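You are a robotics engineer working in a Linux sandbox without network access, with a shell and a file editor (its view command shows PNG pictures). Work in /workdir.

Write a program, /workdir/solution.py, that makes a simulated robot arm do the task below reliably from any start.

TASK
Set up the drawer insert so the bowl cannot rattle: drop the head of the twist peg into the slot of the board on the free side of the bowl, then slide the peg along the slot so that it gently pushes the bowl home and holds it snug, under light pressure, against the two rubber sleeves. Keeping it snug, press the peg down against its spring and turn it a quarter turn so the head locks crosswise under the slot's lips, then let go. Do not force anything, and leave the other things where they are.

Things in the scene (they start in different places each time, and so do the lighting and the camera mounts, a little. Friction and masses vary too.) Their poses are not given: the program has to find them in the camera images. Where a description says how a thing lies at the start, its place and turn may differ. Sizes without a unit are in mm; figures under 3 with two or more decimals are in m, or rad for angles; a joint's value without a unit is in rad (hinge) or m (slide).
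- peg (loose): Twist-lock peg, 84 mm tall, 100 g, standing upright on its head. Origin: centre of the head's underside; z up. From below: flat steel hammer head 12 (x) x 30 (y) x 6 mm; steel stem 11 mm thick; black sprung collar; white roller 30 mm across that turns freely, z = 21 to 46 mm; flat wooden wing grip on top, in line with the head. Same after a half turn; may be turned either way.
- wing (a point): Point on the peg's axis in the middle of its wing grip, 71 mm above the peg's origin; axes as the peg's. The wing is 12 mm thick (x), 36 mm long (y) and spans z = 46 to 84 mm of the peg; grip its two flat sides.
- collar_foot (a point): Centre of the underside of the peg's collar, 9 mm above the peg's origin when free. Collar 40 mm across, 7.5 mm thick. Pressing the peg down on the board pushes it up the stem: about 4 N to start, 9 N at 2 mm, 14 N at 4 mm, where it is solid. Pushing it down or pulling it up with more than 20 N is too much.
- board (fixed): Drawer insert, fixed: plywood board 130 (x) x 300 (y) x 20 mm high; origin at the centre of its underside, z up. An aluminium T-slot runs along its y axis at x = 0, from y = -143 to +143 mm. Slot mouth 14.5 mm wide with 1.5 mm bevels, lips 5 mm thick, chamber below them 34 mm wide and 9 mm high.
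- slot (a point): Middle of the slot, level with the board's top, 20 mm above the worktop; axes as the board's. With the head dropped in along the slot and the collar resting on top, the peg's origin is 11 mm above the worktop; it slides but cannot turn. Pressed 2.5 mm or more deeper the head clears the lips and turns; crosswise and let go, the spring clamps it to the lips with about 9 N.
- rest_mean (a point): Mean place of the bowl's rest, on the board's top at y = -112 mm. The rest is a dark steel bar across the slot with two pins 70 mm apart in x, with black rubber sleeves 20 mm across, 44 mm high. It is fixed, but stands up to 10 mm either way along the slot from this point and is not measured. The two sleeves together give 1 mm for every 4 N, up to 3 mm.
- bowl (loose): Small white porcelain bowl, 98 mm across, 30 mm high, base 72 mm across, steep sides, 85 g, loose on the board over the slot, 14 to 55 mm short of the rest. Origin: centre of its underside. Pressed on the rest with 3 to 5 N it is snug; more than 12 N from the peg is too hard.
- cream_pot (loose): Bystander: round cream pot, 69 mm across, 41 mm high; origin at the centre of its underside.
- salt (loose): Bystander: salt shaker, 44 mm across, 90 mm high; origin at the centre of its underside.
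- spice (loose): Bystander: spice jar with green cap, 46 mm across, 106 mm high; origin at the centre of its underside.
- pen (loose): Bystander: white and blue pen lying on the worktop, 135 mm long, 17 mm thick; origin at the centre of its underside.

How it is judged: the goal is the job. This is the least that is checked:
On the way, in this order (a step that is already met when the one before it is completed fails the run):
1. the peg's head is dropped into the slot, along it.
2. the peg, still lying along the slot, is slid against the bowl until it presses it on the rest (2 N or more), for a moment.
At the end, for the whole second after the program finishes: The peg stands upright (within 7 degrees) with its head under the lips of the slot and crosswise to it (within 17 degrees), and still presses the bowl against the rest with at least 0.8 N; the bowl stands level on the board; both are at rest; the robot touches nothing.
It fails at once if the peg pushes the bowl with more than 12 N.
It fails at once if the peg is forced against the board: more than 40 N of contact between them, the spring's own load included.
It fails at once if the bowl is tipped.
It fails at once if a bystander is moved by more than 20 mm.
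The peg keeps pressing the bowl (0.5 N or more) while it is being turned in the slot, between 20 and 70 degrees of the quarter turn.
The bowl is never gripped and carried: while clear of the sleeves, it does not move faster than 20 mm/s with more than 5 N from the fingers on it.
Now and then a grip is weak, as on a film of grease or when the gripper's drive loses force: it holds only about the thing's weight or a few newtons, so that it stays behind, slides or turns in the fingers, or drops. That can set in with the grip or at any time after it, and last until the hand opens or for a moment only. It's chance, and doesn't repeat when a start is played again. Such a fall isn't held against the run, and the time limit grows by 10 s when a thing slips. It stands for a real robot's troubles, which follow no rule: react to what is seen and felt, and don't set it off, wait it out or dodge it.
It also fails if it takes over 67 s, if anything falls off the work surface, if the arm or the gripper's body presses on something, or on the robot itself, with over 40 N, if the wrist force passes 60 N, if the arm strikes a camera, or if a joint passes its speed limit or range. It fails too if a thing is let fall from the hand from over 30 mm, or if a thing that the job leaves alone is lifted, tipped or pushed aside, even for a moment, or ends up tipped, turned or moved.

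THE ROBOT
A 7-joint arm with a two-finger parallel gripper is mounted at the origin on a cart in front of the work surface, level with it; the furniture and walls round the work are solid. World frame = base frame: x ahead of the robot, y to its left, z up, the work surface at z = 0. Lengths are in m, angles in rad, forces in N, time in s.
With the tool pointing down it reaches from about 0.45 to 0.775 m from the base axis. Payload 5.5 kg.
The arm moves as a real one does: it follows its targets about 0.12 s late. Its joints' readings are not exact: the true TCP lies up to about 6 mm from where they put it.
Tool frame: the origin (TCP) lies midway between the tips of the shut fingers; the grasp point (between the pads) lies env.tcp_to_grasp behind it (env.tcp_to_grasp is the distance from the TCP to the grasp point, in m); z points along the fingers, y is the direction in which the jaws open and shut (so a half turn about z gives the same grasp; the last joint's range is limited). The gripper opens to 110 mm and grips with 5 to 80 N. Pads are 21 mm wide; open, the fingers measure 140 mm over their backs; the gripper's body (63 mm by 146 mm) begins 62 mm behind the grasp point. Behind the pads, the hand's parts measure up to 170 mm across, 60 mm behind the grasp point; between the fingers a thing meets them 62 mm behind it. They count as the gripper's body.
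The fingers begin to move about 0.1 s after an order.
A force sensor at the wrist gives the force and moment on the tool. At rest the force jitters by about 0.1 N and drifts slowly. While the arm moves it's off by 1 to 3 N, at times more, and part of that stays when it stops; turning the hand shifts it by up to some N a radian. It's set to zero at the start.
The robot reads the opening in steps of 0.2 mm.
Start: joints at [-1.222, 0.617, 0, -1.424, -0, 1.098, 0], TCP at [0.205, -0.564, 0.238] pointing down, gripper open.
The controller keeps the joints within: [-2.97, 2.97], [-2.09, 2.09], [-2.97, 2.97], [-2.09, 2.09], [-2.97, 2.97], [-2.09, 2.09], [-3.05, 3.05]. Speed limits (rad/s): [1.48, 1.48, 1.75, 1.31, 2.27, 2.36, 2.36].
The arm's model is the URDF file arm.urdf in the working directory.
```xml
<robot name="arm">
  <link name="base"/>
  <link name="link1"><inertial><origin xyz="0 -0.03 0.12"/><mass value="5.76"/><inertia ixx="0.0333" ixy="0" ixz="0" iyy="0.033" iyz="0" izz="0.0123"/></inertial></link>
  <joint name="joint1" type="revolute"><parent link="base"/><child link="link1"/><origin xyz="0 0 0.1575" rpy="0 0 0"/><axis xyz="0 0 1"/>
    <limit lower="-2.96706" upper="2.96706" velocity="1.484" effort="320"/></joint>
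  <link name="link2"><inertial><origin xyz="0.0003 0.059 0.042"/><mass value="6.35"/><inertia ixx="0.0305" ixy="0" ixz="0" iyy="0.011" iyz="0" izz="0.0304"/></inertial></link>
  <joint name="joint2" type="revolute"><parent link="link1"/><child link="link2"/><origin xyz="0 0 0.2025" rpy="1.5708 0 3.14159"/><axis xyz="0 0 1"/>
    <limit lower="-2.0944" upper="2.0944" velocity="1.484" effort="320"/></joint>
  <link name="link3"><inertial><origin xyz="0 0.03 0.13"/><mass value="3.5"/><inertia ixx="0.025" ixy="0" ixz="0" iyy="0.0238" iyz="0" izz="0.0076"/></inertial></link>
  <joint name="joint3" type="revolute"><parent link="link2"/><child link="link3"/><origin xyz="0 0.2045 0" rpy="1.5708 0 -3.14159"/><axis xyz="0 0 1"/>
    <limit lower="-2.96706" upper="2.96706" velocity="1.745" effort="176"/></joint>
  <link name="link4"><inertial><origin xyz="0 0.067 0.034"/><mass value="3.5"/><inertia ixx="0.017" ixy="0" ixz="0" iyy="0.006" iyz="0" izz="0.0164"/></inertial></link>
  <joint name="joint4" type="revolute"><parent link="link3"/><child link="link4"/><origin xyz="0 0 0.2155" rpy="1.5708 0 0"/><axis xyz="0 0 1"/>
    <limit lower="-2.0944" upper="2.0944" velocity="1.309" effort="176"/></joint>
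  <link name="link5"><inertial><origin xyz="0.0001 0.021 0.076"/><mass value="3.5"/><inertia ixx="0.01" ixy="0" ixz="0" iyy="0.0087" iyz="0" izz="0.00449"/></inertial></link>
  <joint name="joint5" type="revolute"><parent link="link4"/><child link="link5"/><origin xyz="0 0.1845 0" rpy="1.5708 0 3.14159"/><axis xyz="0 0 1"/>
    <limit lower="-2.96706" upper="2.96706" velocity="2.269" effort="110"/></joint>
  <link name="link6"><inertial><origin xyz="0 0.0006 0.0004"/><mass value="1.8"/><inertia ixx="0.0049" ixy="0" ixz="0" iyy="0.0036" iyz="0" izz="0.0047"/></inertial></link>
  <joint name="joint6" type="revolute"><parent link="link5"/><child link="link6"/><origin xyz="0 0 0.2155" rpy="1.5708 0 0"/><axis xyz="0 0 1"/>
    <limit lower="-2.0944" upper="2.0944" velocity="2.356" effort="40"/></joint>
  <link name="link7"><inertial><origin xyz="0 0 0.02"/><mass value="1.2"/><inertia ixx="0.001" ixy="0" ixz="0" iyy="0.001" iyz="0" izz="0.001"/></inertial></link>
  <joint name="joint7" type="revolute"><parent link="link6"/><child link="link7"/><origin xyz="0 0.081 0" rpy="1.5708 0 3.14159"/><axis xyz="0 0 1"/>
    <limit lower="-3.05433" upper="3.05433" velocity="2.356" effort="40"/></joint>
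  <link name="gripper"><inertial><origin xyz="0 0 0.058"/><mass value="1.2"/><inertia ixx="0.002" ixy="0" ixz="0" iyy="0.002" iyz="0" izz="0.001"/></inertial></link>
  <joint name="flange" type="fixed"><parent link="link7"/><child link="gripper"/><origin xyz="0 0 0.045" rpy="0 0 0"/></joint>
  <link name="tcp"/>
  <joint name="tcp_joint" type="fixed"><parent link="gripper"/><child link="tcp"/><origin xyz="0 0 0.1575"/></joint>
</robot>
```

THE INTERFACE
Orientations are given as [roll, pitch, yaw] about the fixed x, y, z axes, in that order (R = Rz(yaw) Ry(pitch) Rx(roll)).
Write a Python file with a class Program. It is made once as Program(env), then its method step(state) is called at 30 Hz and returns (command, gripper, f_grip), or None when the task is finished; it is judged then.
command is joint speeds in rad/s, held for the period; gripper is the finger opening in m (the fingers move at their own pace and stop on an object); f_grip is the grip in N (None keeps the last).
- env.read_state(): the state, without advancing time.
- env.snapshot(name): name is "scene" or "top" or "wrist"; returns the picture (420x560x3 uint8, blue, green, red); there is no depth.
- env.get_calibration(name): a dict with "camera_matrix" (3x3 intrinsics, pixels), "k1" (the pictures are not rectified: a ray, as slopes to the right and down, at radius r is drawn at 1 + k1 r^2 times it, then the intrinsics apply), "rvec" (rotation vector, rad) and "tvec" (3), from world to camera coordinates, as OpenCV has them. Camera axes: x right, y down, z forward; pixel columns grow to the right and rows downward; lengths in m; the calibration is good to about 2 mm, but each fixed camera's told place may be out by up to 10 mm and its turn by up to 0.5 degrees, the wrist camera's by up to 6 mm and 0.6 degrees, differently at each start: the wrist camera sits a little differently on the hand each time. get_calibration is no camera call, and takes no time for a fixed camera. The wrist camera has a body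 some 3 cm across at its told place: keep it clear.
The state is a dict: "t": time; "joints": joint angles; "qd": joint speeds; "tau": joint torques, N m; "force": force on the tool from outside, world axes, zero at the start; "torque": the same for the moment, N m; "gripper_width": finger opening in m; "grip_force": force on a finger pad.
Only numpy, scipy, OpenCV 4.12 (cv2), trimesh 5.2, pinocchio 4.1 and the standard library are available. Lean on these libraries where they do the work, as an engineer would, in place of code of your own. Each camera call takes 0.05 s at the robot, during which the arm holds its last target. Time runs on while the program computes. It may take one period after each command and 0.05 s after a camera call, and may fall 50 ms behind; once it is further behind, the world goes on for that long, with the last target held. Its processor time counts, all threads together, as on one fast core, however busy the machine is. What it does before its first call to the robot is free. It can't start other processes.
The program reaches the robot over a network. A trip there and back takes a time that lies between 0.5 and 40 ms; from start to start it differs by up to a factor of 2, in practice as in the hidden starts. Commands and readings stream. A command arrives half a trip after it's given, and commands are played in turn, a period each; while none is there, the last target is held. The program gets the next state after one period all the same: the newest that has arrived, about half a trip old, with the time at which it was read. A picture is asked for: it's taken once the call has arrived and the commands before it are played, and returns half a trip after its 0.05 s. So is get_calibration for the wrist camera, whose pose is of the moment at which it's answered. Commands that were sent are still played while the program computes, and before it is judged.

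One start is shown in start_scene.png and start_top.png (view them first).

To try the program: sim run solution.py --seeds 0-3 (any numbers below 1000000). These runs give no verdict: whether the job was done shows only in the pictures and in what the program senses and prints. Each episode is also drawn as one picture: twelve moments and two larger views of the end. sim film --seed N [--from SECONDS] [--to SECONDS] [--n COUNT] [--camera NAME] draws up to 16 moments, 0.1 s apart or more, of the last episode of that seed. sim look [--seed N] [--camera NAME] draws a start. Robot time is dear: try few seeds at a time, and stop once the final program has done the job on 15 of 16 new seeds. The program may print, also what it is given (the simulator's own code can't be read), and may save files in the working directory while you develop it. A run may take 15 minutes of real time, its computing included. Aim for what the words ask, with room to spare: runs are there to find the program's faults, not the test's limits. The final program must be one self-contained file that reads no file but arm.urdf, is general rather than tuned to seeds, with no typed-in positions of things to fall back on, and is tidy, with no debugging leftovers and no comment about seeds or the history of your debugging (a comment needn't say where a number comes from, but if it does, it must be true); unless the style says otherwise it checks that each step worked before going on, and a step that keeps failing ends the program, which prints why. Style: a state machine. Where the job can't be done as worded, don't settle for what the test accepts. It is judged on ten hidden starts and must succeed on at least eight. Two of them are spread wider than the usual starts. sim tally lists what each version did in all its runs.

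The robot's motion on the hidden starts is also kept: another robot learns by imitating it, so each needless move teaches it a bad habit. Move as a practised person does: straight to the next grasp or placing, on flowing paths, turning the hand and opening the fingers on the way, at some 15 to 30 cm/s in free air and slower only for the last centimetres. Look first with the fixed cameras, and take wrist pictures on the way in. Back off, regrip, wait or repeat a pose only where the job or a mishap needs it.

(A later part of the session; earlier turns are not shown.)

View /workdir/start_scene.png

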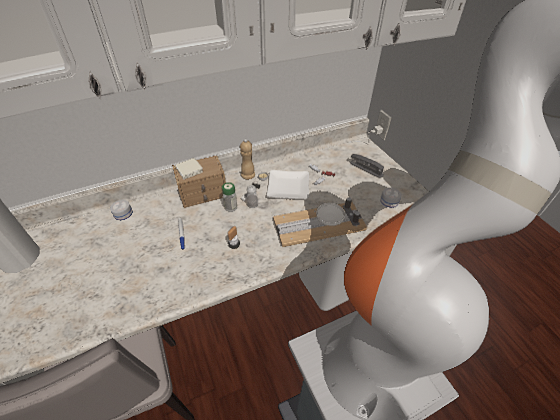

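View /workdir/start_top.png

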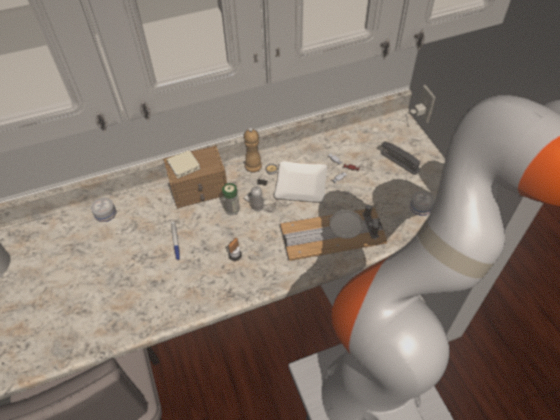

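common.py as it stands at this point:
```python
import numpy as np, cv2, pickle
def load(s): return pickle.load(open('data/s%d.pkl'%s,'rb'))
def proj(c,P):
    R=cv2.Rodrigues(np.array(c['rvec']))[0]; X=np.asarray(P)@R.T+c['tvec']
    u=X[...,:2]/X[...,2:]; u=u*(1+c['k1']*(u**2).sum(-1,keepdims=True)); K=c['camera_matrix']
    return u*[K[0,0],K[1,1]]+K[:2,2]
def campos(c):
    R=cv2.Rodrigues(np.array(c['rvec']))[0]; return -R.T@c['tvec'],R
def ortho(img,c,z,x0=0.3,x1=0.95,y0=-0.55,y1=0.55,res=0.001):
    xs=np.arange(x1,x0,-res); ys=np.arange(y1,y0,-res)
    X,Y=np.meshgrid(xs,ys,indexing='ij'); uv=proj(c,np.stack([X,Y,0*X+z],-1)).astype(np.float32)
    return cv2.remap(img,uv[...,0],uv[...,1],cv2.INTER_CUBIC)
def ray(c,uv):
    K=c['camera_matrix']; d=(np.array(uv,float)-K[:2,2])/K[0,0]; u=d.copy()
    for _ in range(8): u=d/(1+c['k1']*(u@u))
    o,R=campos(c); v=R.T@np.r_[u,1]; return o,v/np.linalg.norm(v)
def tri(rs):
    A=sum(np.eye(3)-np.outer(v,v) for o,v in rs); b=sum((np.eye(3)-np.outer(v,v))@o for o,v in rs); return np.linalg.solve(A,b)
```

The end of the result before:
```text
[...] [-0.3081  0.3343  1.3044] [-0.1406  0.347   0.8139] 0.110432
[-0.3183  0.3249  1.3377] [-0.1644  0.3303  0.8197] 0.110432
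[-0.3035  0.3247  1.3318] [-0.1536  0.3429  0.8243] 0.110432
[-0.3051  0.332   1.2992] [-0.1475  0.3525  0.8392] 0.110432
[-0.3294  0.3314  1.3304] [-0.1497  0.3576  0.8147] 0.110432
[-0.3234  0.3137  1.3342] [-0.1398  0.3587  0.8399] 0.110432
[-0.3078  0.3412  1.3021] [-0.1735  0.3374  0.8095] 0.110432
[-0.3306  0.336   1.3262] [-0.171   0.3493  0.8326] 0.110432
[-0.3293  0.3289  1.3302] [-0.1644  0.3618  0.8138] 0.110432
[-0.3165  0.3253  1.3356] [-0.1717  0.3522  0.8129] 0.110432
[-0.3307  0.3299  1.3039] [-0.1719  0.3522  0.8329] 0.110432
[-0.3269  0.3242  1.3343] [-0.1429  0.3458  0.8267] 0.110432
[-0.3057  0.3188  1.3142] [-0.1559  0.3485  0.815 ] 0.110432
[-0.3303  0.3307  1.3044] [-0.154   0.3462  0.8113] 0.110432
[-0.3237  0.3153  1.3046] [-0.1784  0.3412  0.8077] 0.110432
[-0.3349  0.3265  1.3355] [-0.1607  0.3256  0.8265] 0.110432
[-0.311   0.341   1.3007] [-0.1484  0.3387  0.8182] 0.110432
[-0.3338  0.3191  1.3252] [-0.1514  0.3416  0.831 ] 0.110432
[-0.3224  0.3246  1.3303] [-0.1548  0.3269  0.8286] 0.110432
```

```bash
cd /workdir; python - <<'E'
from common import *
px={0:(165,272),1:(75,238),2:(73,273),3:(142,218),4:(84,270),5:(169,222),6:(146,249),7:(160,249),8:(101,227),9:(87,222),10:(70,268),11:(166,246),12:(95,285),13:(158,222),14:(109,235),15:(84,267),16:(166,221),17:(103,259),18:(120,220),19:(86,231)}
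rows=[]
for n in('top','scene'):
    r=[]
    for s,(u,v) in px.items():
        d=load(s); P=np.array([0.95-0.002*v-0.008,0.55-0.002*u,0.04]); c=proj(d[n+'_c'],P).astype(int)
        r.append(cv2.resize(d[n][c[1]-20:c[1]+20,c[0]-14:c[0]+14],None,fx=6,fy=6,interpolation=cv2.INTER_CUBIC))
    rows+= [np.hstack(r[:10]),np.hstack(r[10:])]
cv2.imwrite('pics/a.png',np.vstack(rows))
E
```

View /workdir/pics/a.png

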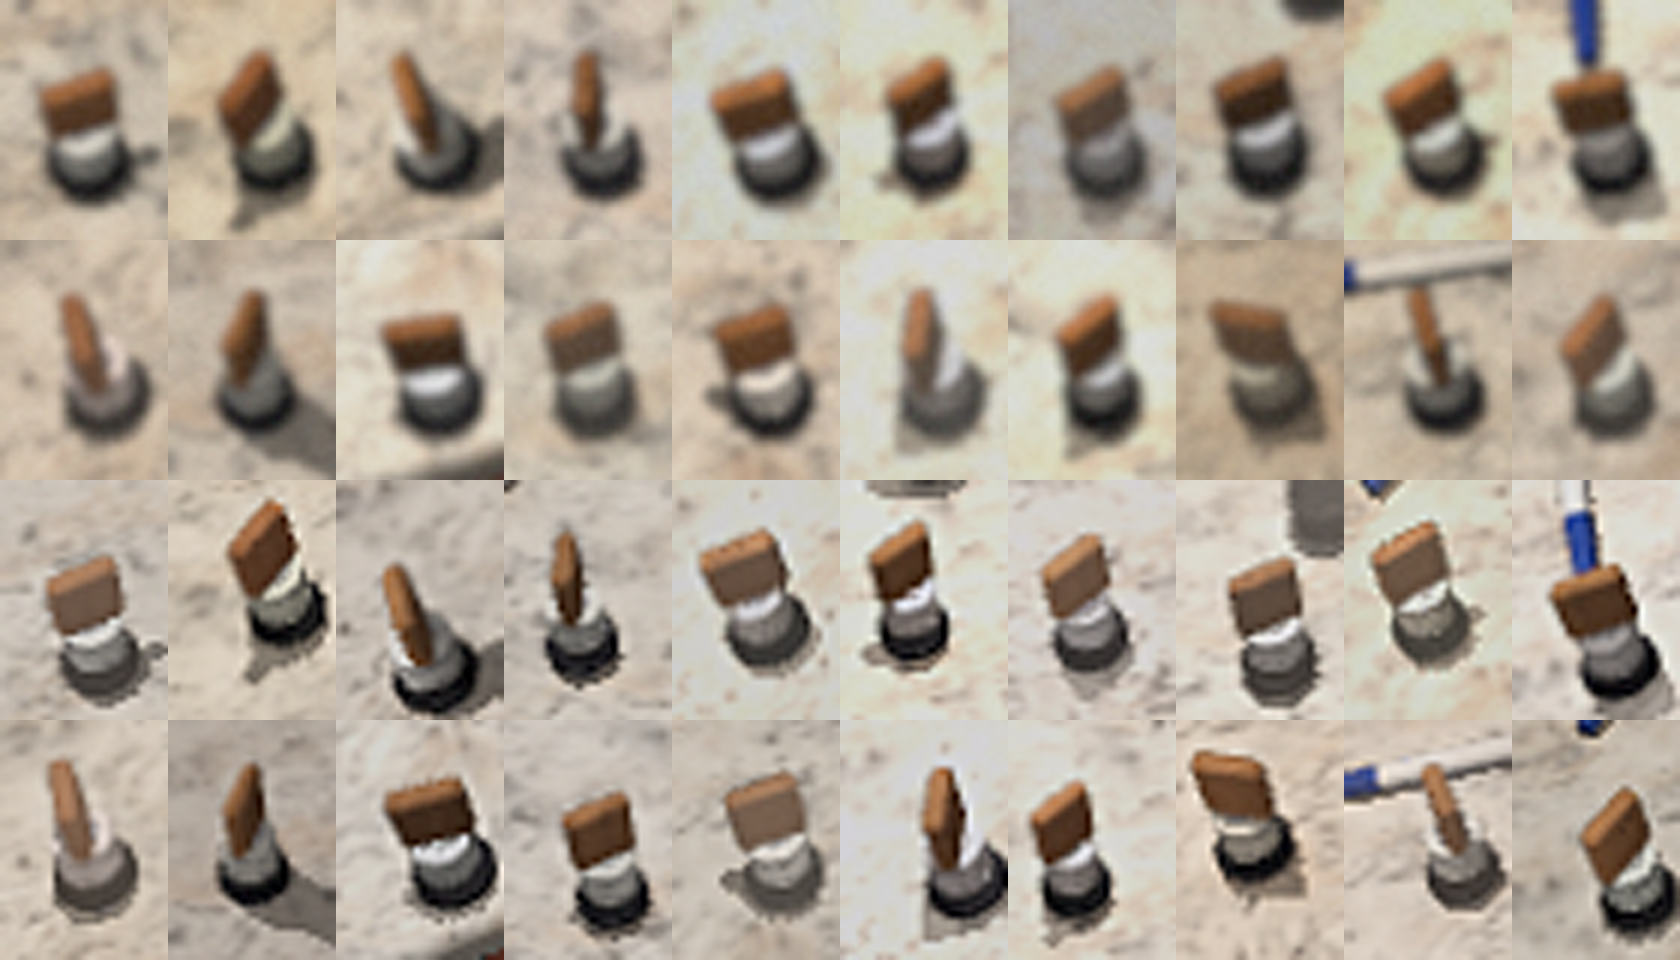

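```bash
cd /workdir; mkdir -p src; cat > src/10_view.py <<'E'
def rot_z(a):
    c, s = np.cos(a), np.sin(a)
    return np.array([[c, -s, 0.0], [s, c, 0.0], [0.0, 0.0, 1.0]])


def pose(R=np.eye(3), p=(0.0, 0.0, 0.0)):
    T = np.eye(4)
    T[:3, :3], T[:3, 3] = R, p
    return T


def apply(T, points):
    return np.asarray(points) @ T[:3, :3].T + T[:3, 3]


def nudge(x):
    """Pose from a shift x[:3] and a rotation vector x[3:]."""
    return pose(pin.exp3(np.asarray(x[3:], float)), x[:3])


def wrap(a, period=2 * np.pi):
    return (a + period / 2) % period - period / 2


def yaw_of(T):
    return np.arctan2(T[1, 0], T[0, 0])


def calibration_pose(calibration):
    """Camera-to-world pose."""
    R = cv2.Rodrigues(np.asarray(calibration["rvec"], float))[0]
    return inv(pose(R, np.ravel(calibration["tvec"])))


class View:
    """A picture with its camera; `warm` and `light` are relative to the worktop's colour."""

    def __init__(self, image, calibration, camera):
        self.image, self.camera = image, camera
        K = np.asarray(calibration["camera_matrix"])
        self.focal, self.centre, self.k1 = K[[0, 1], [0, 1]], K[:2, 2], calibration["k1"]
        self.log = cv2.LUT(image, LOG_TABLE)
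        sample = self.log[::8, ::8].reshape(-1, 3)
        brightness = sample.sum(1)
        white = np.median(sample[brightness >= np.percentile(brightness, 75)], axis=0)
        b, g, r = cv2.split(self.log)
        self.warm = r - b - np.float32(white[2] - white[0])
        self.light = g - np.float32(white[1])

    def pixels(self, in_camera):
        slope = in_camera[..., :2] / np.maximum(in_camera[..., 2:], 1e-3)
        r2 = np.minimum(slope[..., :1] ** 2 + slope[..., 1:] ** 2, 2.0)
        return slope * (1 + self.k1 * r2) * self.focal + self.centre

    def project(self, points):
        return self.pixels(apply(inv(self.camera), points))

    @staticmethod
    def sample(layer, uv):
        flat = uv.reshape(-1, uv.shape[-2], 2).astype(np.float32)
        out = cv2.remap(layer, flat, None, cv2.INTER_LINEAR, borderMode=cv2.BORDER_REPLICATE)
        return out.reshape(uv.shape[:-1] + layer.shape[2:])

    def plan(self, layer, z):
        """`layer` as seen on the level plane at height z, one cell per point of the search grid."""
        coarse = self.project(np.dstack([GRID_NODES, np.full(GRID_NODES.shape[:2], z)]))
        return self.sample(layer, cv2.resize(coarse.astype(np.float32), GRID.shape[1::-1]))
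E
cat > src/00_head.py <<'E'
import cv2
import numpy as np
import pinocchio as pin
from numpy.linalg import inv, norm

cv2.setNumThreads(1)
LOG_TABLE = np.log(np.arange(256, dtype=np.float32) + 12)
CELL = 0.003
GRID = np.dstack(np.meshgrid(0.30 + CELL * np.arange(160), -0.50 + CELL * np.arange(360), indexing="ij"))
GRID_NODES = cv2.resize(GRID, None, fx=0.25, fy=0.25)
E
cat > src/20_coarse.py <<'E'
def blur(layer, sigma):
    return cv2.GaussianBlur(layer, (0, 0), sigma / CELL)


def peak(score):
    cell = np.unravel_index(np.argmax(score), score.shape)
    return GRID[cell], score[cell]


def board_template(yaw):
    """Two wooden strips, with metal between them and worktop around them."""
    offsets = CELL * np.arange(-60, 61)
    x, y = np.meshgrid(offsets, offsets, indexing="ij")
    across = np.abs(np.cos(yaw) * x + np.sin(yaw) * y)
    along = np.abs(np.cos(yaw) * y - np.sin(yaw) * x)
    wood = (across > TRACK_HALF) & (across < BOARD_HALF[0]) & (along < BOARD_HALF[1])
    other = ~wood & (across < BOARD_HALF[0] + 0.015) & (along < BOARD_HALF[1] + 0.02)
    return (wood / wood.sum() - other / other.sum()).astype(np.float32)


def find_board(views):
    """Rough pose of the board, or None."""
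    warm = np.mean([np.clip(v.plan(v.warm, BOARD_TOP), 0, 0.4) for v in views], axis=0)
    light = np.mean([v.plan(v.light, BOARD_TOP + 0.01) for v in views], axis=0)
    small = cv2.resize(warm, None, fx=0.5, fy=0.5, interpolation=cv2.INTER_AREA)
    yaws = np.radians(np.arange(-90, 90, 6))
    yaw = yaws[np.argmax([cv2.filter2D(small, -1, board_template(a)[::2, ::2], borderType=cv2.BORDER_CONSTANT).max() for a in yaws])]
    fits = [(*peak(cv2.filter2D(warm, -1, board_template(a), borderType=cv2.BORDER_CONSTANT)), a) for a in yaw + np.radians([-3, -1.5, 0, 1.5, 3])]
    xy, score, yaw = max(fits, key=lambda fit: fit[1])

    def rest_light(board):
        bar = apply(board, [(x, REST_Y + y, 0) for x in np.linspace(-0.04, 0.04, 9) for y in (-0.01, 0, 0.01)])
        return View.sample(light, ((bar[:, :2] - GRID[0, 0]) / CELL)[:, ::-1]).mean()

    board = min((pose(rot_z(a), (*xy, 0)) for a in (yaw, yaw + np.pi)), key=rest_light)
    return board, score


def find_peg(views, board):
    """Rough place of the standing peg: a small brown wing above a dark collar."""
    score = 0
    for v in views:
        warm, light = np.clip(v.plan(v.warm, 0.068), -0.1, 0.6), v.plan(v.light, 0.015)
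        wing = np.maximum(blur(warm, 0.007) - blur(warm, 0.025), 0)
        collar = np.maximum(blur(light, 0.04) - blur(light, 0.011), 0)
        score = score + np.sqrt(wing * collar) / len(views)
    local = apply(inv(board), np.dstack([GRID, 0 * score]))
    score[(np.abs(local[..., :2]) < BOARD_HALF + 0.015).all(-1)] = 0
    return score
E
cat >> src/00_head.py <<'E'
TRACK_HALF=0.024
BOARD_HALF=np.array([0.065,0.15]); BOARD_TOP=0.02; REST_Y=-0.112
E
cat src/00* src/10* src/20* > lib.py
python - <<'E'
from common import *
from lib import *
import time
np.set_printoptions(precision=4,suppress=True)
ims=[]
for s in range(20):
    d=load(s); t=time.process_time()
    vs=[View(d[n],d[n+'_c'],calibration_pose(d[n+'_c'])) for n in('top','scene')]
    b,sc=find_board(vs); t1=time.process_time(); S=find_peg(vs,b); xy,ps=peak(S); t2=time.process_time()
    S2=S.copy(); S2[norm(GRID-xy,axis=-1)<0.04]=0
    print(s,b[:2,3],round(np.degrees(yaw_of(b)),1),round(sc,3),xy,ps,peak(S2),round(t1-t,3),round(t2-t1,3))
    if s in(6,11,15,17): ims.append(np.hstack([np.clip(vs[0].plan(vs[0].warm,.02)[::-1,::-1]*300+60,0,255),np.clip(S[::-1,::-1]*1000,0,255)]))
cv2.imwrite('pics/a.png',cv2.resize(np.vstack(ims).astype(np.uint8),None,fx=2,fy=2))
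E
```

View /workdir/pics/a.png

```text
0 [ 0.483 -0.086] -18.0 0.182 [0.39  0.223] 0.29403508 (array([0.777, 0.277]), np.float32(0.17148247)) 0.068 0.011
1 [ 0.462 -0.077] 15.0 0.209 [0.465 0.394] 0.44908202 (array([0.738, 0.04 ]), np.float32(0.20656034)) 0.061 0.01
2 [ 0.483 -0.053] -15.0 0.141 [0.387 0.406] 0.27937716 (array([ 0.3  , -0.146]), np.float32(0.23766288)) 0.057 0.009
3 [ 0.501 -0.14 ] 3.0 0.208 [0.501 0.271] 0.37287527 (array([0.753, 0.025]), np.float32(0.20247525)) 0.057 0.009
4 [0.453 0.013] -15.0 0.19 [0.399 0.382] 0.38489366 (array([0.777, 0.136]), np.float32(0.20304579)) 0.055 0.009
5 [ 0.471 -0.074] -7.5 0.205 [0.498 0.22 ] 0.51380926 (array([ 0.3  , -0.149]), np.float32(0.269026)) 0.053 0.009
6 [0.498 0.019] -4.5 0.179 [0.444 0.262] 0.33932382 (array([ 0.3  , -0.164]), np.float32(0.22327155)) 0.052 0.009
7 [ 0.456 -0.11 ] -9.0 0.157 [0.438 0.232] 0.33882636 (array([0.771, 0.286]), np.float32(0.18745957)) 0.054 0.009
8 [ 0.465 -0.074] 9.0 0.185 [0.486 0.352] 0.36747265 (array([0.3  , 0.466]), np.float32(0.22666362)) 0.054 0.009
9 [0.489 0.001] 9.0 0.174 [0.486 0.376] 0.45119423 (array([0.777, 0.142]), np.float32(0.21239504)) 0.054 0.009
10 [ 0.453 -0.08 ] -13.5 0.195 [0.405 0.409] 0.26577967 (array([0.747, 0.028]), np.float32(0.16719142)) 0.054 0.009
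11 [ 0.465 -0.011] -16.5 0.224 [0.447 0.223] 0.4490525 (array([0.732, 0.028]), np.float32(0.21519023)) 0.054 0.009
12 [0.45  0.118] -12.0 0.227 [0.366 0.355] 0.35015714 (array([0.75 , 0.286]), np.float32(0.18347992)) 0.054 0.009
13 [ 0.507 -0.053] -9.0 0.178 [0.486 0.238] 0.3173872 (array([ 0.3  , -0.164]), np.float32(0.26009434)) 0.055 0.009
14 [ 0.492 -0.056] 12.0 0.209 [0.465 0.331] 0.31755918 (array([ 0.3  , -0.146]), np.float32(0.28201658)) 0.055 0.009
15 [0.465 0.115] -16.5 0.211 [ 0.3   -0.149] 0.3278851 (array([0.402, 0.376]), np.float32(0.32475504)) 0.054 0.009
16 [0.483 0.001] -6.0 0.209 [0.495 0.229] 0.47239 (array([ 0.3  , -0.137]), np.float32(0.21557833)) 0.054 0.009
17 [ 0.447 -0.203] -6.0 0.142 [0.432 0.346] 0.4082342 (array([0.777, 0.145]), np.float32(0.20329487)) 0.054 0.009
18 [0.447 0.076] -15.0 0.204 [0.498 0.304] 0.2850634 (array([ 0.3  , -0.164]), np.float32(0.1873672)) 0.054 0.009
19 [ 0.462 -0.026] -15.0 0.18 [0.465 0.376] 0.2836982 (array([ 0.3  , -0.146]), np.float32(0.25861418)) 0.055 0.009
```

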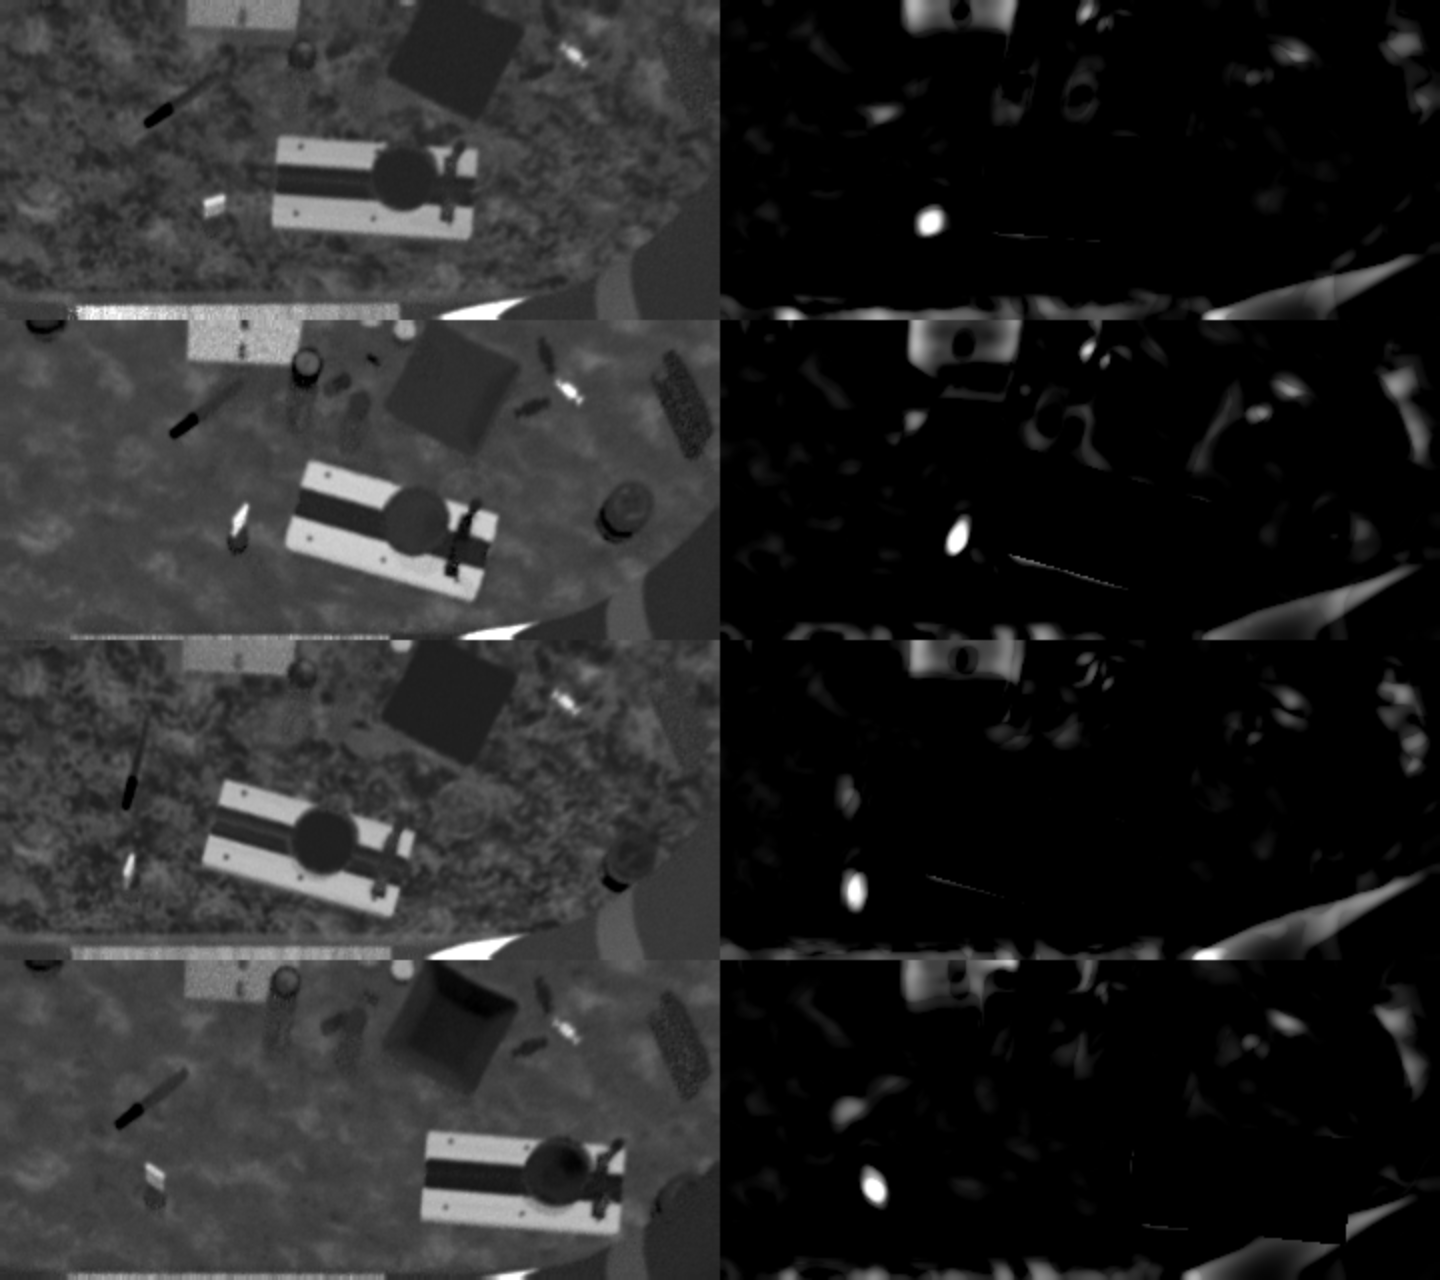

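```bash
cd /workdir; cat > src/20_coarse.py <<'E'
def peak(score):
    cell = np.unravel_index(np.argmax(score), score.shape)
    return GRID[cell], score[cell]


def board_template(yaw):
    """Two wooden strips, with metal between them and worktop around them."""
    offsets = CELL * np.arange(-60, 61)
    x, y = np.meshgrid(offsets, offsets, indexing="ij")
    across = np.abs(np.cos(yaw) * x + np.sin(yaw) * y)
    along = np.abs(np.cos(yaw) * y - np.sin(yaw) * x)
    wood = (across > TRACK_HALF) & (across < BOARD_HALF[0]) & (along < BOARD_HALF[1])
    other = ~wood & (across < BOARD_HALF[0] + 0.015) & (along < BOARD_HALF[1] + 0.02)
    return (wood / wood.sum() - other / other.sum()).astype(np.float32)


def find_board(views):
    """Rough pose of the board, or None."""
    warm = np.mean([np.clip(v.plan(v.warm, BOARD_TOP), 0, 0.4) for v in views], axis=0)
    light = np.mean([v.plan(v.light, BOARD_TOP + 0.01) for v in views], axis=0)

    def match(layer, template):
        return cv2.filter2D(layer, -1, template, borderType=cv2.BORDER_CONSTANT)

    def rest_light(board):
        bar = apply(board, [(x, REST_Y + y, 0) for x in np.linspace(-0.04, 0.04, 9) for y in (-0.01, 0, 0.01)])
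        return View.sample(light, ((bar[:, :2] - GRID[0, 0]) / CELL)[:, ::-1]).mean()

    small = cv2.resize(warm, None, fx=0.5, fy=0.5, interpolation=cv2.INTER_AREA)
    rough = max(np.radians(np.arange(-90, 90, 6)), key=lambda a: match(small, board_template(a)[::2, ::2]).max())
    fits = [(*peak(match(warm, board_template(a))), a) for a in rough + np.radians([-3, -1.5, 0, 1.5, 3])]
    xy, score, yaw = max(fits, key=lambda fit: fit[1])
    if score < 0.07:
        return None
    return min((pose(rot_z(a), (*xy, 0)) for a in (yaw, yaw + np.pi)), key=rest_light)


def wing_overlap(view, peg, label, labels, box):
    """Overlap (intersection over union) of a brown blob and the outline of the wing at pose `peg`."""
    x, y, w, h = box
    pad = max(w, h)
    blob = cv2.copyMakeBorder((labels[y:y + h, x:x + w] == label).astype(np.uint8), pad, pad, pad, pad, cv2.BORDER_CONSTANT)
    blob = cv2.resize(blob * 255, None, fx=3, fy=3) > 127
    uv = (view.project(apply(peg, WING_CORNERS)) - (x - pad, y - pad)) * 3 + 1
    drawn = np.zeros(blob.shape, np.uint8)
    cv2.fillConvexPoly(drawn, cv2.convexHull(np.round(uv * 16).astype(np.int32)), 1, shift=4)
    return (blob & (drawn > 0)).sum() / (blob | (drawn > 0)).sum()


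def peg_candidates(view):
    """(score, pose) for brown blobs shaped like the wing of a standing peg, with a dark collar below."""
    count, labels, stats, centres = cv2.connectedComponentsWithStats((view.warm > 0.3).astype(np.uint8))
    for label in range(1, count):
        if stats[label, 4] < 12:
            continue
        wing = view.on_plane(centres[label], 0.066)
        area = stats[label, 4] * (norm(wing - view.camera[:3, 3]) / view.focal[0]) ** 2
        if not (3e-4 < area < 25e-4 and 0.4 < norm(wing[:2]) < 0.8 and wing[0] > 0.3):
            continue
        foot = wing * (1, 1, 0)
        fits = [(wing_overlap(view, pose(rot_z(a), foot), label, labels, stats[label, :4]), a) for a in np.radians(np.arange(0, 180, 7.5))]
        overlap, yaw = max(fits)
        collar, around = (np.sort(view.sample(view.light, view.project(foot + ring(r, 0.014, 16)))) for r in (0.017, 0.034))
        yield overlap * np.clip(around[10] - collar[4], 0, 0.6) / 0.6, pose(rot_z(yaw), foot)


def find_peg(views):
    """Rough pose of the standing peg, or None."""
    found = [c for view in views for c in peg_candidates(view)]
    groups = [[c for c in found if norm(c[1][:2, 3] - peg[:2, 3]) < 0.035] for _, peg in found]
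    best = max(groups, key=lambda group: sum(score for score, _ in group), default=[])
    DBG([(round(s,2),p[:2,3].round(3),round(np.degrees(yaw_of(p)))) for s,p in found if s>0.15])
    if sum(score for score, _ in best) < 0.45:
        return None
    weights = [score for score, _ in best]
    yaw = np.angle(np.average([np.exp(2j * yaw_of(peg)) for _, peg in best], weights=weights)) / 2
    return pose(rot_z(yaw), np.average([peg[:3, 3] for _, peg in best], axis=0, weights=weights))
E
python - <<'E'
s=open('src/10_view.py').read()
s=s.replace('''    @staticmethod
    def sample''','''    def on_plane(self, uv, z):
        """The point at height z that is drawn at pixel uv."""
        drawn = slope = (np.asarray(uv) - self.centre) / self.focal
        for _ in range(5):
            slope = drawn / (1 + self.k1 * slope @ slope)
        ray, origin = self.camera[:3, :3] @ (*slope, 1), self.camera[:3, 3]
        return origin + ray * (z - origin[2]) / ray[2]

    @staticmethod
    def sample''')
s=s.replace('''def calibration_pose''','''def ring(radius, z, count):
    a = np.linspace(0, 2 * np.pi, count, endpoint=False)
    return np.c_[radius * np.cos(a), radius * np.sin(a), np.full(count, z)]


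def calibration_pose''')
open('src/10_view.py','w').write(s)
E
cat >> src/00_head.py <<'E'
WING_CORNERS=np.array([(x,y,z) for x in(-.006,.006) for y in (-.018,.018) for z in (.046,.084)])
DBG=print
E
cat src/00* src/10* src/20* > lib.py
python - <<'E'
from common import *
from lib import *
import time
np.set_printoptions(precision=4,suppress=True)
for s in range(20):
    d=load(s)
    vs=[View(d[n],d[n+'_c'],calibration_pose(d[n+'_c'])) for n in('top','scene')]
    t=time.process_time(); p=find_peg(vs); print('   ',s,p[:2,3],np.degrees(yaw_of(p)),time.process_time()-t)
d=load(0);v=View(d['wrist'],d['wrist_c'],calibration_pose(d['wrist_c']))
for uv in [(265,100),(272,68),(259,0),(0,150),(165,115)]: print(v.on_plane(uv,0),v.on_plane(uv,0.2),v.on_plane(uv,-0.8))
E
```

```text
[(np.float64(0.25), array([ 0.465, -0.206]), 142), (np.float64(0.56), array([0.397, 0.223]), 23), (np.float64(0.25), array([0.795, 0.031]), 60), (np.float64(0.49), array([0.387, 0.224]), 172)]
    0 [0.3926 0.2232] 8.694372585346851 0.01762988999999998
[(np.float64(0.32), array([ 0.502, -0.181]), 68), (np.float64(0.21), array([ 0.512, -0.144]), 38), (np.float64(0.58), array([0.467, 0.399]), 68), (np.float64(0.72), array([0.477, 0.388]), 60)]
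    1 [0.4722 0.3932] 63.32921106871683 0.01804726999999995
[(np.float64(0.27), array([ 0.486, -0.136]), 135), (np.float64(0.2), array([ 0.468, -0.179]), 150), (np.float64(0.5), array([0.396, 0.404]), 98), (np.float64(0.28), array([ 0.455, -0.115]), 68), (np.float64(0.46), array([ 0.438, -0.152]), 75), (np.float64(0.67), array([0.375, 0.411]), 98)]
    2 [0.3839 0.4082] -82.50000000000001 0.017168720000000026
[(np.float64(0.38), array([ 0.52 , -0.259]), 68), (np.float64(0.17), array([ 0.533, -0.225]), 30), (np.float64(0.48), array([0.509, 0.265]), 82), (np.float64(0.66), array([0.504, 0.276]), 82)]
    3 [0.5057 0.2714] 82.5 0.018698300000000057
[(np.float64(0.55), array([ 0.431, -0.114]), 82), (np.float64(0.57), array([0.399, 0.381]), 7), (np.float64(0.29), array([0.782, 0.035]), 142), (np.float64(0.66), array([0.408, 0.385]), 0)]
    4 [0.4037 0.3829] 3.4634549004514885 0.019260340000000098
[(np.float64(0.52), array([ 0.463, -0.201]), 75), (np.float64(0.56), array([0.5  , 0.214]), 53), (np.float64(0.69), array([0.509, 0.219]), 45)]
    5 [0.5048 0.2169] 48.3736461029144 0.014887890000000015
[(np.float64(0.39), array([ 0.504, -0.108]), 82), (np.float64(0.35), array([0.447, 0.259]), 60), (np.float64(0.68), array([0.448, 0.265]), 45)]
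    6 [0.4478 0.2628] 49.982624783474996 0.02153174000000002
[(np.float64(0.64), array([ 0.455, -0.229]), 142), (np.float64(0.21), array([ 0.47 , -0.192]), 90), (np.float64(0.54), array([0.446, 0.232]), 45), (np.float64(0.36), array([0.774, 0.027]), 30), (np.float64(0.33), array([ 0.424, -0.212]), 68), (np.float64(0.26), array([0.44 , 0.229]), 45)]
    7 [ 0.4443 -0.2231] -50.0575470759804 0.02227697999999989
[(np.float64(0.27), array([ 0.501, -0.147]), 165), (np.float64(0.41), array([ 0.495, -0.187]), 75), (np.float64(0.57), array([0.49 , 0.349]), 53), (np.float64(0.56), array([0.499, 0.354]), 53)]
    8 [0.4946 0.3513] 52.50000000000001 0.0158142
[(np.float64(0.16), array([ 0.751, -0.019]), 98), (np.float64(0.61), array([ 0.526, -0.112]), 98), (np.float64(0.22), array([ 0.531, -0.068]), 30), (np.float64(0.56), array([0.498, 0.375]), 7), (np.float64(0.42), array([ 0.499, -0.096]), 68), (np.float64(0.71), array([0.482, 0.378]), 0)]
    9 [0.4886 0.377 ] 3.284918551534036 0.014777370000000012
[(np.float64(0.37), array([0.778, 0.025]), 23), (np.float64(0.35), array([ 0.437, -0.207]), 60), (np.float64(0.44), array([0.406, 0.409]), 98), (np.float64(0.6), array([0.41 , 0.412]), 98)]
    10 [0.4087 0.4103] -82.50000000000001 0.01643064999999999
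[(np.float64(0.32), array([ 0.459, -0.089]), 82), (np.float64(0.55), array([0.451, 0.222]), 75), (np.float64(0.48), array([ 0.439, -0.122]), 82), (np.float64(0.67), array([0.454, 0.221]), 68)]
    11 [0.4527 0.2215] 70.88815243046518 0.013561139999999972
[(np.float64(0.42), array([ 0.438, -0.011]), 82), (np.float64(0.49), array([0.372, 0.358]), 128), (np.float64(0.44), array([ 0.433, -0.009]), 68), (np.float64(0.68), array([0.37 , 0.352]), 0)]
    12 [0.3706 0.3543] -20.522680596843436 0.018856829999999936
[(np.float64(0.35), array([ 0.508, -0.173]), 7), (np.float64(0.17), array([ 0.52 , -0.128]), 82), (np.float64(0.28), array([0.505, 0.235]), 53), (np.float64(0.49), array([ 0.484, -0.164]), 75), (np.float64(0.69), array([0.483, 0.232]), 30)]
    13 [0.4894 0.2328] 36.29751775636907 0.01299162999999992
[(np.float64(0.4), array([ 0.531, -0.163]), 75), (np.float64(0.25), array([ 0.534, -0.122]), 158), (np.float64(0.57), array([0.471, 0.33 ]), 0), (np.float64(0.24), array([0.483, 0.325]), 128)]
    14 [0.4744 0.3284] -12.586451307001466 0.011962240000000013
[(np.float64(0.49), array([0.794, 0.023]), 53), (np.float64(0.33), array([ 0.445, -0.018]), 75), (np.float64(0.39), array([ 0.426, -0.016]), 68), (np.float64(0.68), array([0.399, 0.372]), 82)]
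    15 [ 0.4346 -0.0169] 70.90877330716702 0.016548889999999927
[(np.float64(0.43), array([ 0.486, -0.132]), 75), (np.float64(0.58), array([0.502, 0.22 ]), 53), (np.float64(0.69), array([0.5  , 0.234]), 53)]
    16 [0.5011 0.2278] 52.50000000000001 0.013903710000000014
[(np.float64(0.35), array([ 0.445, -0.323]), 60), (np.float64(0.73), array([0.444, 0.349]), 128)]
    17 [0.444  0.3489] -52.50000000000001 0.01335988999999993
[(np.float64(0.28), array([ 0.446, -0.008]), 82), (np.float64(0.31), array([ 0.43 , -0.047]), 98), (np.float64(0.44), array([0.504, 0.31 ]), 90), (np.float64(0.55), array([0.504, 0.3  ]), 90)]
    18 [0.5037 0.3046] 90.0 0.01795102000000004
[(np.float64(0.35), array([0.789, 0.041]), 30), (np.float64(0.21), array([ 0.451, -0.144]), 90), (np.float64(0.38), array([0.482, 0.377]), 68), (np.float64(0.5), array([ 0.428, -0.142]), 75), (np.float64(0.74), array([0.462, 0.368]), 60)]
    19 [0.4687 0.3713] 62.56911627619661 0.019564379999999937
[ 0.2509 -0.6159  0.    ] [ 0.2441 -0.6223  0.2   ] [ 0.2778 -0.5902 -0.8   ]
[ 0.2545 -0.646   0.    ] [ 0.2458 -0.6364  0.2   ] [ 0.2892 -0.6844 -0.8   ]
[ 0.2859 -0.6986  0.    ] [ 0.2605 -0.661   0.2   ] [ 0.3875 -0.849  -0.8   ]
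[ 0.4967 -0.4782  0.    ] [ 0.359 -0.558  0.2  ] [ 1.0476 -0.1591 -0.8   ]
[ 0.3382 -0.5698  0.    ] [ 0.2849 -0.6008  0.2   ] [ 0.5512 -0.4457 -0.8   ]
```

```bash
cd /workdir; python - <<'E'
s=open('src/20_coarse.py').read()
s=s[:s.index('def wing_overlap')]+'''def match_wing(view, foot, reach):
    """Slide and turn the wing's outline over the picture near `foot`: (correlation, pose of the peg)."""
    middle = view.project(np.array([*foot, WING_Z]))
    scale = view.focal[0] / norm(view.camera[:3, 3] - (*foot, WING_Z))
    zoom = 0.65e3 / scale
    half, margin = 26, int(reach * 0.65e3)
    size = 2 * (half + margin) + 1
    to_crop = np.c_[zoom * np.eye(2), half + margin - zoom * middle]
    crop = np.clip(cv2.warpAffine(view.warm, to_crop, (size, size), borderMode=cv2.BORDER_REPLICATE), 0, 0.7)
    fits = []
    for yaw in np.radians(np.arange(0, 180, 6)):
        uv = (view.project(apply(pose(rot_z(yaw), (*foot, 0)), WING_CORNERS)) - middle) * zoom + half
        drawn = np.zeros((2 * half + 1,) * 2, np.uint8)
        cv2.fillConvexPoly(drawn, cv2.convexHull(np.round(uv * 16).astype(np.int32)), 255, shift=4)
        drawn = cv2.GaussianBlur(drawn.astype(np.float32), (0, 0), max(0.7 * zoom, 0.7))
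        _, score, _, at = cv2.minMaxLoc(cv2.matchTemplate(crop, drawn, cv2.TM_CCOEFF_NORMED))
        fits.append((score, yaw, at))
    score, yaw, at = max(fits)
    wing = view.on_plane(middle + (np.array(at) - margin) / zoom, WING_Z)
    return score, pose(rot_z(yaw), (*wing[:2], 0))


def blur(layer, sigma):
    return cv2.GaussianBlur(layer, (0, 0), sigma / CELL)


def find_peg(views, board):
    """Rough pose of the standing peg (a small brown wing above a dark collar), or None."""
    likely = 0
    for v in views:
        warm, light = np.clip(v.plan(v.warm, WING_Z), -0.1, 0.6), v.plan(v.light, 0.015)
        wing = np.maximum(blur(warm, 0.007) - blur(warm, 0.025), 0)
        collar = np.maximum(blur(light, 0.04) - blur(light, 0.011), 0)
        likely = likely + np.sqrt(wing * collar) / len(views)
    on_board = (np.abs(apply(inv(board), np.dstack([GRID, 0 * likely]))[..., :2]) < BOARD_HALF + 0.015).all(-1)
    radius = norm(GRID, axis=-1)
    likely[on_board | (radius < 0.40) | (radius > 0.78)] = 0
    found = []
    for _ in range(3):
        foot, strength = peak(likely)
        likely[norm(GRID - foot, axis=-1) < 0.04] = 0
        scores, pegs = zip(*(match_wing(v, foot, 0.02) for v in views))
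        yaw = np.angle(sum(np.exp(2j * yaw_of(peg)) for peg in pegs)) / 2
        found.append((strength * np.mean(scores) ** 2, pose(rot_z(yaw), np.mean(pegs, axis=0)[:3, 3])))
        DBG(foot,round(strength,2),np.round(scores,2),[round(np.degrees(yaw_of(p))) for p in pegs],round(found[-1][0],3))
    score, peg = max(found, key=lambda f: f[0])
    return peg if score > 0.09 else None
'''
open('src/20_coarse.py','w').write(s)
E
echo "WING_Z=0.066" >> src/00_head.py
cat src/00* src/10* src/20* > lib.py
python - <<'E'
from common import *
from lib import *
import time
np.set_printoptions(precision=4,suppress=True)
for s in range(20):
    d=load(s)
    vs=[View(d[n],d[n+'_c'],calibration_pose(d[n+'_c'])) for n in('top','scene')]
    b=find_board(vs)
    t=time.process_time(); p=find_peg(vs,b); print('   ',s,p[:2,3],np.degrees(yaw_of(p)),time.process_time()-t)
E
```

```text
[0.393 0.223] 0.29 [0.82 0.88] [174, 168] 0.208
[ 0.372 -0.371] 0.15 [0.52 0.61] [102, 12] 0.049
[0.3   0.463] 0.14 [0.41 0.41] [168, 6] 0.025
    0 [0.3928 0.2233] -9.000000000000007 0.10539821999999999
[0.468 0.394] 0.44 [0.81 0.88] [60, 54] 0.317
[0.738 0.04 ] 0.2 [0.72 0.71] [156, 174] 0.101
[ 0.681 -0.266] 0.17 [0.46 0.47] [66, 120] 0.037
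    1 [0.4724 0.3931] 56.99999999999999 0.10386039999999996
[0.39  0.409] 0.28 [0.83 0.89] [96, 96] 0.204
[0.3   0.457] 0.2 [0.43 0.34] [0, 132] 0.03
[0.3   0.343] 0.19 [0.32 0.2 ] [0, 168] 0.013
    2 [0.3857 0.4076] -83.99999999999999 0.10309929000000007
[0.501 0.271] 0.37 [0.78 0.88] [84, 78] 0.253
[0.753 0.025] 0.2 [0.72 0.7 ] [150, 156] 0.099
[ 0.375 -0.371] 0.17 [0.58 0.6 ] [72, 12] 0.058
    3 [0.5069 0.2709] 81.0 0.1027535100000001
[0.399 0.382] 0.38 [0.81 0.88] [0, 0] 0.271
[0.768 0.136] 0.2 [0.37 0.4 ] [108, 108] 0.029
[0.735 0.028] 0.18 [0.72 0.66] [150, 174] 0.085
    4 [0.4038 0.3822] 0.0 0.10290052000000016
[0.498 0.22 ] 0.51 [0.79 0.88] [30, 36] 0.352
[0.3   0.469] 0.24 [0.34 0.33] [138, 138] 0.028
[0.3  0.34] 0.24 [0.29 0.33] [174, 0] 0.023
    5 [0.506  0.2165] 32.99999999999999 0.10246580000000005
[0.444 0.265] 0.34 [0.82 0.89] [12, 30] 0.244
[0.3   0.472] 0.22 [0.19 0.35] [138, 144] 0.016
[0.3  0.34] 0.17 [0.25 0.29] [6, 6] 0.012
    6 [0.4457 0.2612] 20.999999999999996 0.10245900000000008
[0.441 0.232] 0.34 [0.8  0.86] [174, 174] 0.231
[ 0.378 -0.368] 0.16 [0.45 0.61] [66, 12] 0.046
[0.765 0.145] 0.16 [0.33 0.36] [102, 126] 0.02
    7 [0.4391 0.2311] -6.000000000000016 0.10176856999999995
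[0.489 0.349] 0.36 [0.78 0.84] [0, 24] 0.239
[0.3   0.466] 0.23 [0.39 0.32] [144, 132] 0.028
[0.3   0.334] 0.21 [0.31 0.3 ] [6, 6] 0.02
    8 [0.4947 0.3506] 12.0 0.10261523000000006
[0.489 0.376] 0.45 [0.82 0.89] [6, 6] 0.325
[0.3   0.343] 0.21 [0.32 0.24] [6, 168] 0.017
[0.765 0.145] 0.2 [0.38 0.4 ] [36, 6] 0.031
    9 [0.4895 0.3776] 6.0 0.10175418000000014
[0.405 0.412] 0.26 [0.82 0.89] [96, 90] 0.193
[0.747 0.028] 0.16 [0.7  0.69] [156, 174] 0.079
[0.3   0.475] 0.14 [0.26 0.28] [132, 126] 0.011
    10 [0.4097 0.4102] -87.00000000000001 0.10381163000000004
[0.447 0.223] 0.44 [0.8  0.86] [66, 60] 0.305
[0.735 0.025] 0.21 [0.71 0.7 ] [162, 156] 0.104
[0.726 0.283] 0.16 [0.47 0.48] [0, 162] 0.035
    11 [0.4545 0.2215] 63.0 0.10278378999999971
[0.369 0.355] 0.35 [0.76 0.88] [0, 0] 0.231
[ 0.687 -0.281] 0.16 [0.46 0.46] [114, 144] 0.035
[0.3   0.472] 0.15 [0.32 0.38] [144, 0] 0.019
    12 [0.3729 0.3541] 0.0 0.10285163899999983
[0.489 0.235] 0.31 [0.79 0.89] [0, 174] 0.216
[0.3   0.343] 0.19 [0.27 0.28] [174, 168] 0.014
[0.3   0.448] 0.16 [0.36 0.44] [0, 162] 0.026
    13 [0.4921 0.2342] -3.000000000000008 0.10291123000000013
[0.465 0.331] 0.31 [0.83 0.9 ] [174, 0] 0.233
[0.747 0.16 ] 0.14 [0.43 0.38] [12, 42] 0.023
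[ 0.363 -0.335] 0.13 [0.42 0.53] [96, 174] 0.03
    14 [0.4723 0.3276] -3.000000000000008 0.10163651000000007
[0.402 0.376] 0.32 [0.73 0.87] [78, 78] 0.205
[ 0.393 -0.401] 0.14 [0.3  0.61] [102, 18] 0.03
[ 0.369 -0.341] 0.14 [0.48 0.56] [90, 0] 0.037
    15 [0.4042 0.3779] 78.0 0.10240137999999988
[0.495 0.229] 0.46 [0.84 0.88] [48, 42] 0.342
[0.747 0.145] 0.2 [0.4  0.39] [18, 72] 0.031
[0.3   0.469] 0.18 [0.25 0.37] [132, 0] 0.017
    16 [0.503  0.2258] 45.0 0.10278871999999994
[0.435 0.346] 0.41 [0.78 0.89] [126, 132] 0.285
[0.3   0.349] 0.14 [0.18 0.34] [18, 6] 0.01
[ 0.687 -0.269] 0.14 [0.46 0.48] [66, 132] 0.03
    17 [0.4367 0.3472] -51.0 0.10178558000000004
[0.498 0.304] 0.28 [0.8  0.87] [90, 90] 0.196
[0.747 0.028] 0.17 [0.72 0.68] [174, 150] 0.086
[0.747 0.151] 0.14 [0.4  0.39] [54, 30] 0.023
    18 [0.5044 0.3054] 90.0 0.10120112999999975
[0.468 0.376] 0.28 [0.8  0.89] [60, 54] 0.199
[0.729 0.037] 0.17 [0.37 0.71] [36, 156] 0.05
[ 0.351 -0.314] 0.15 [0.51 0.58] [36, 6] 0.045
    19 [0.4721 0.3728] 56.99999999999999 0.10161724999999988
```

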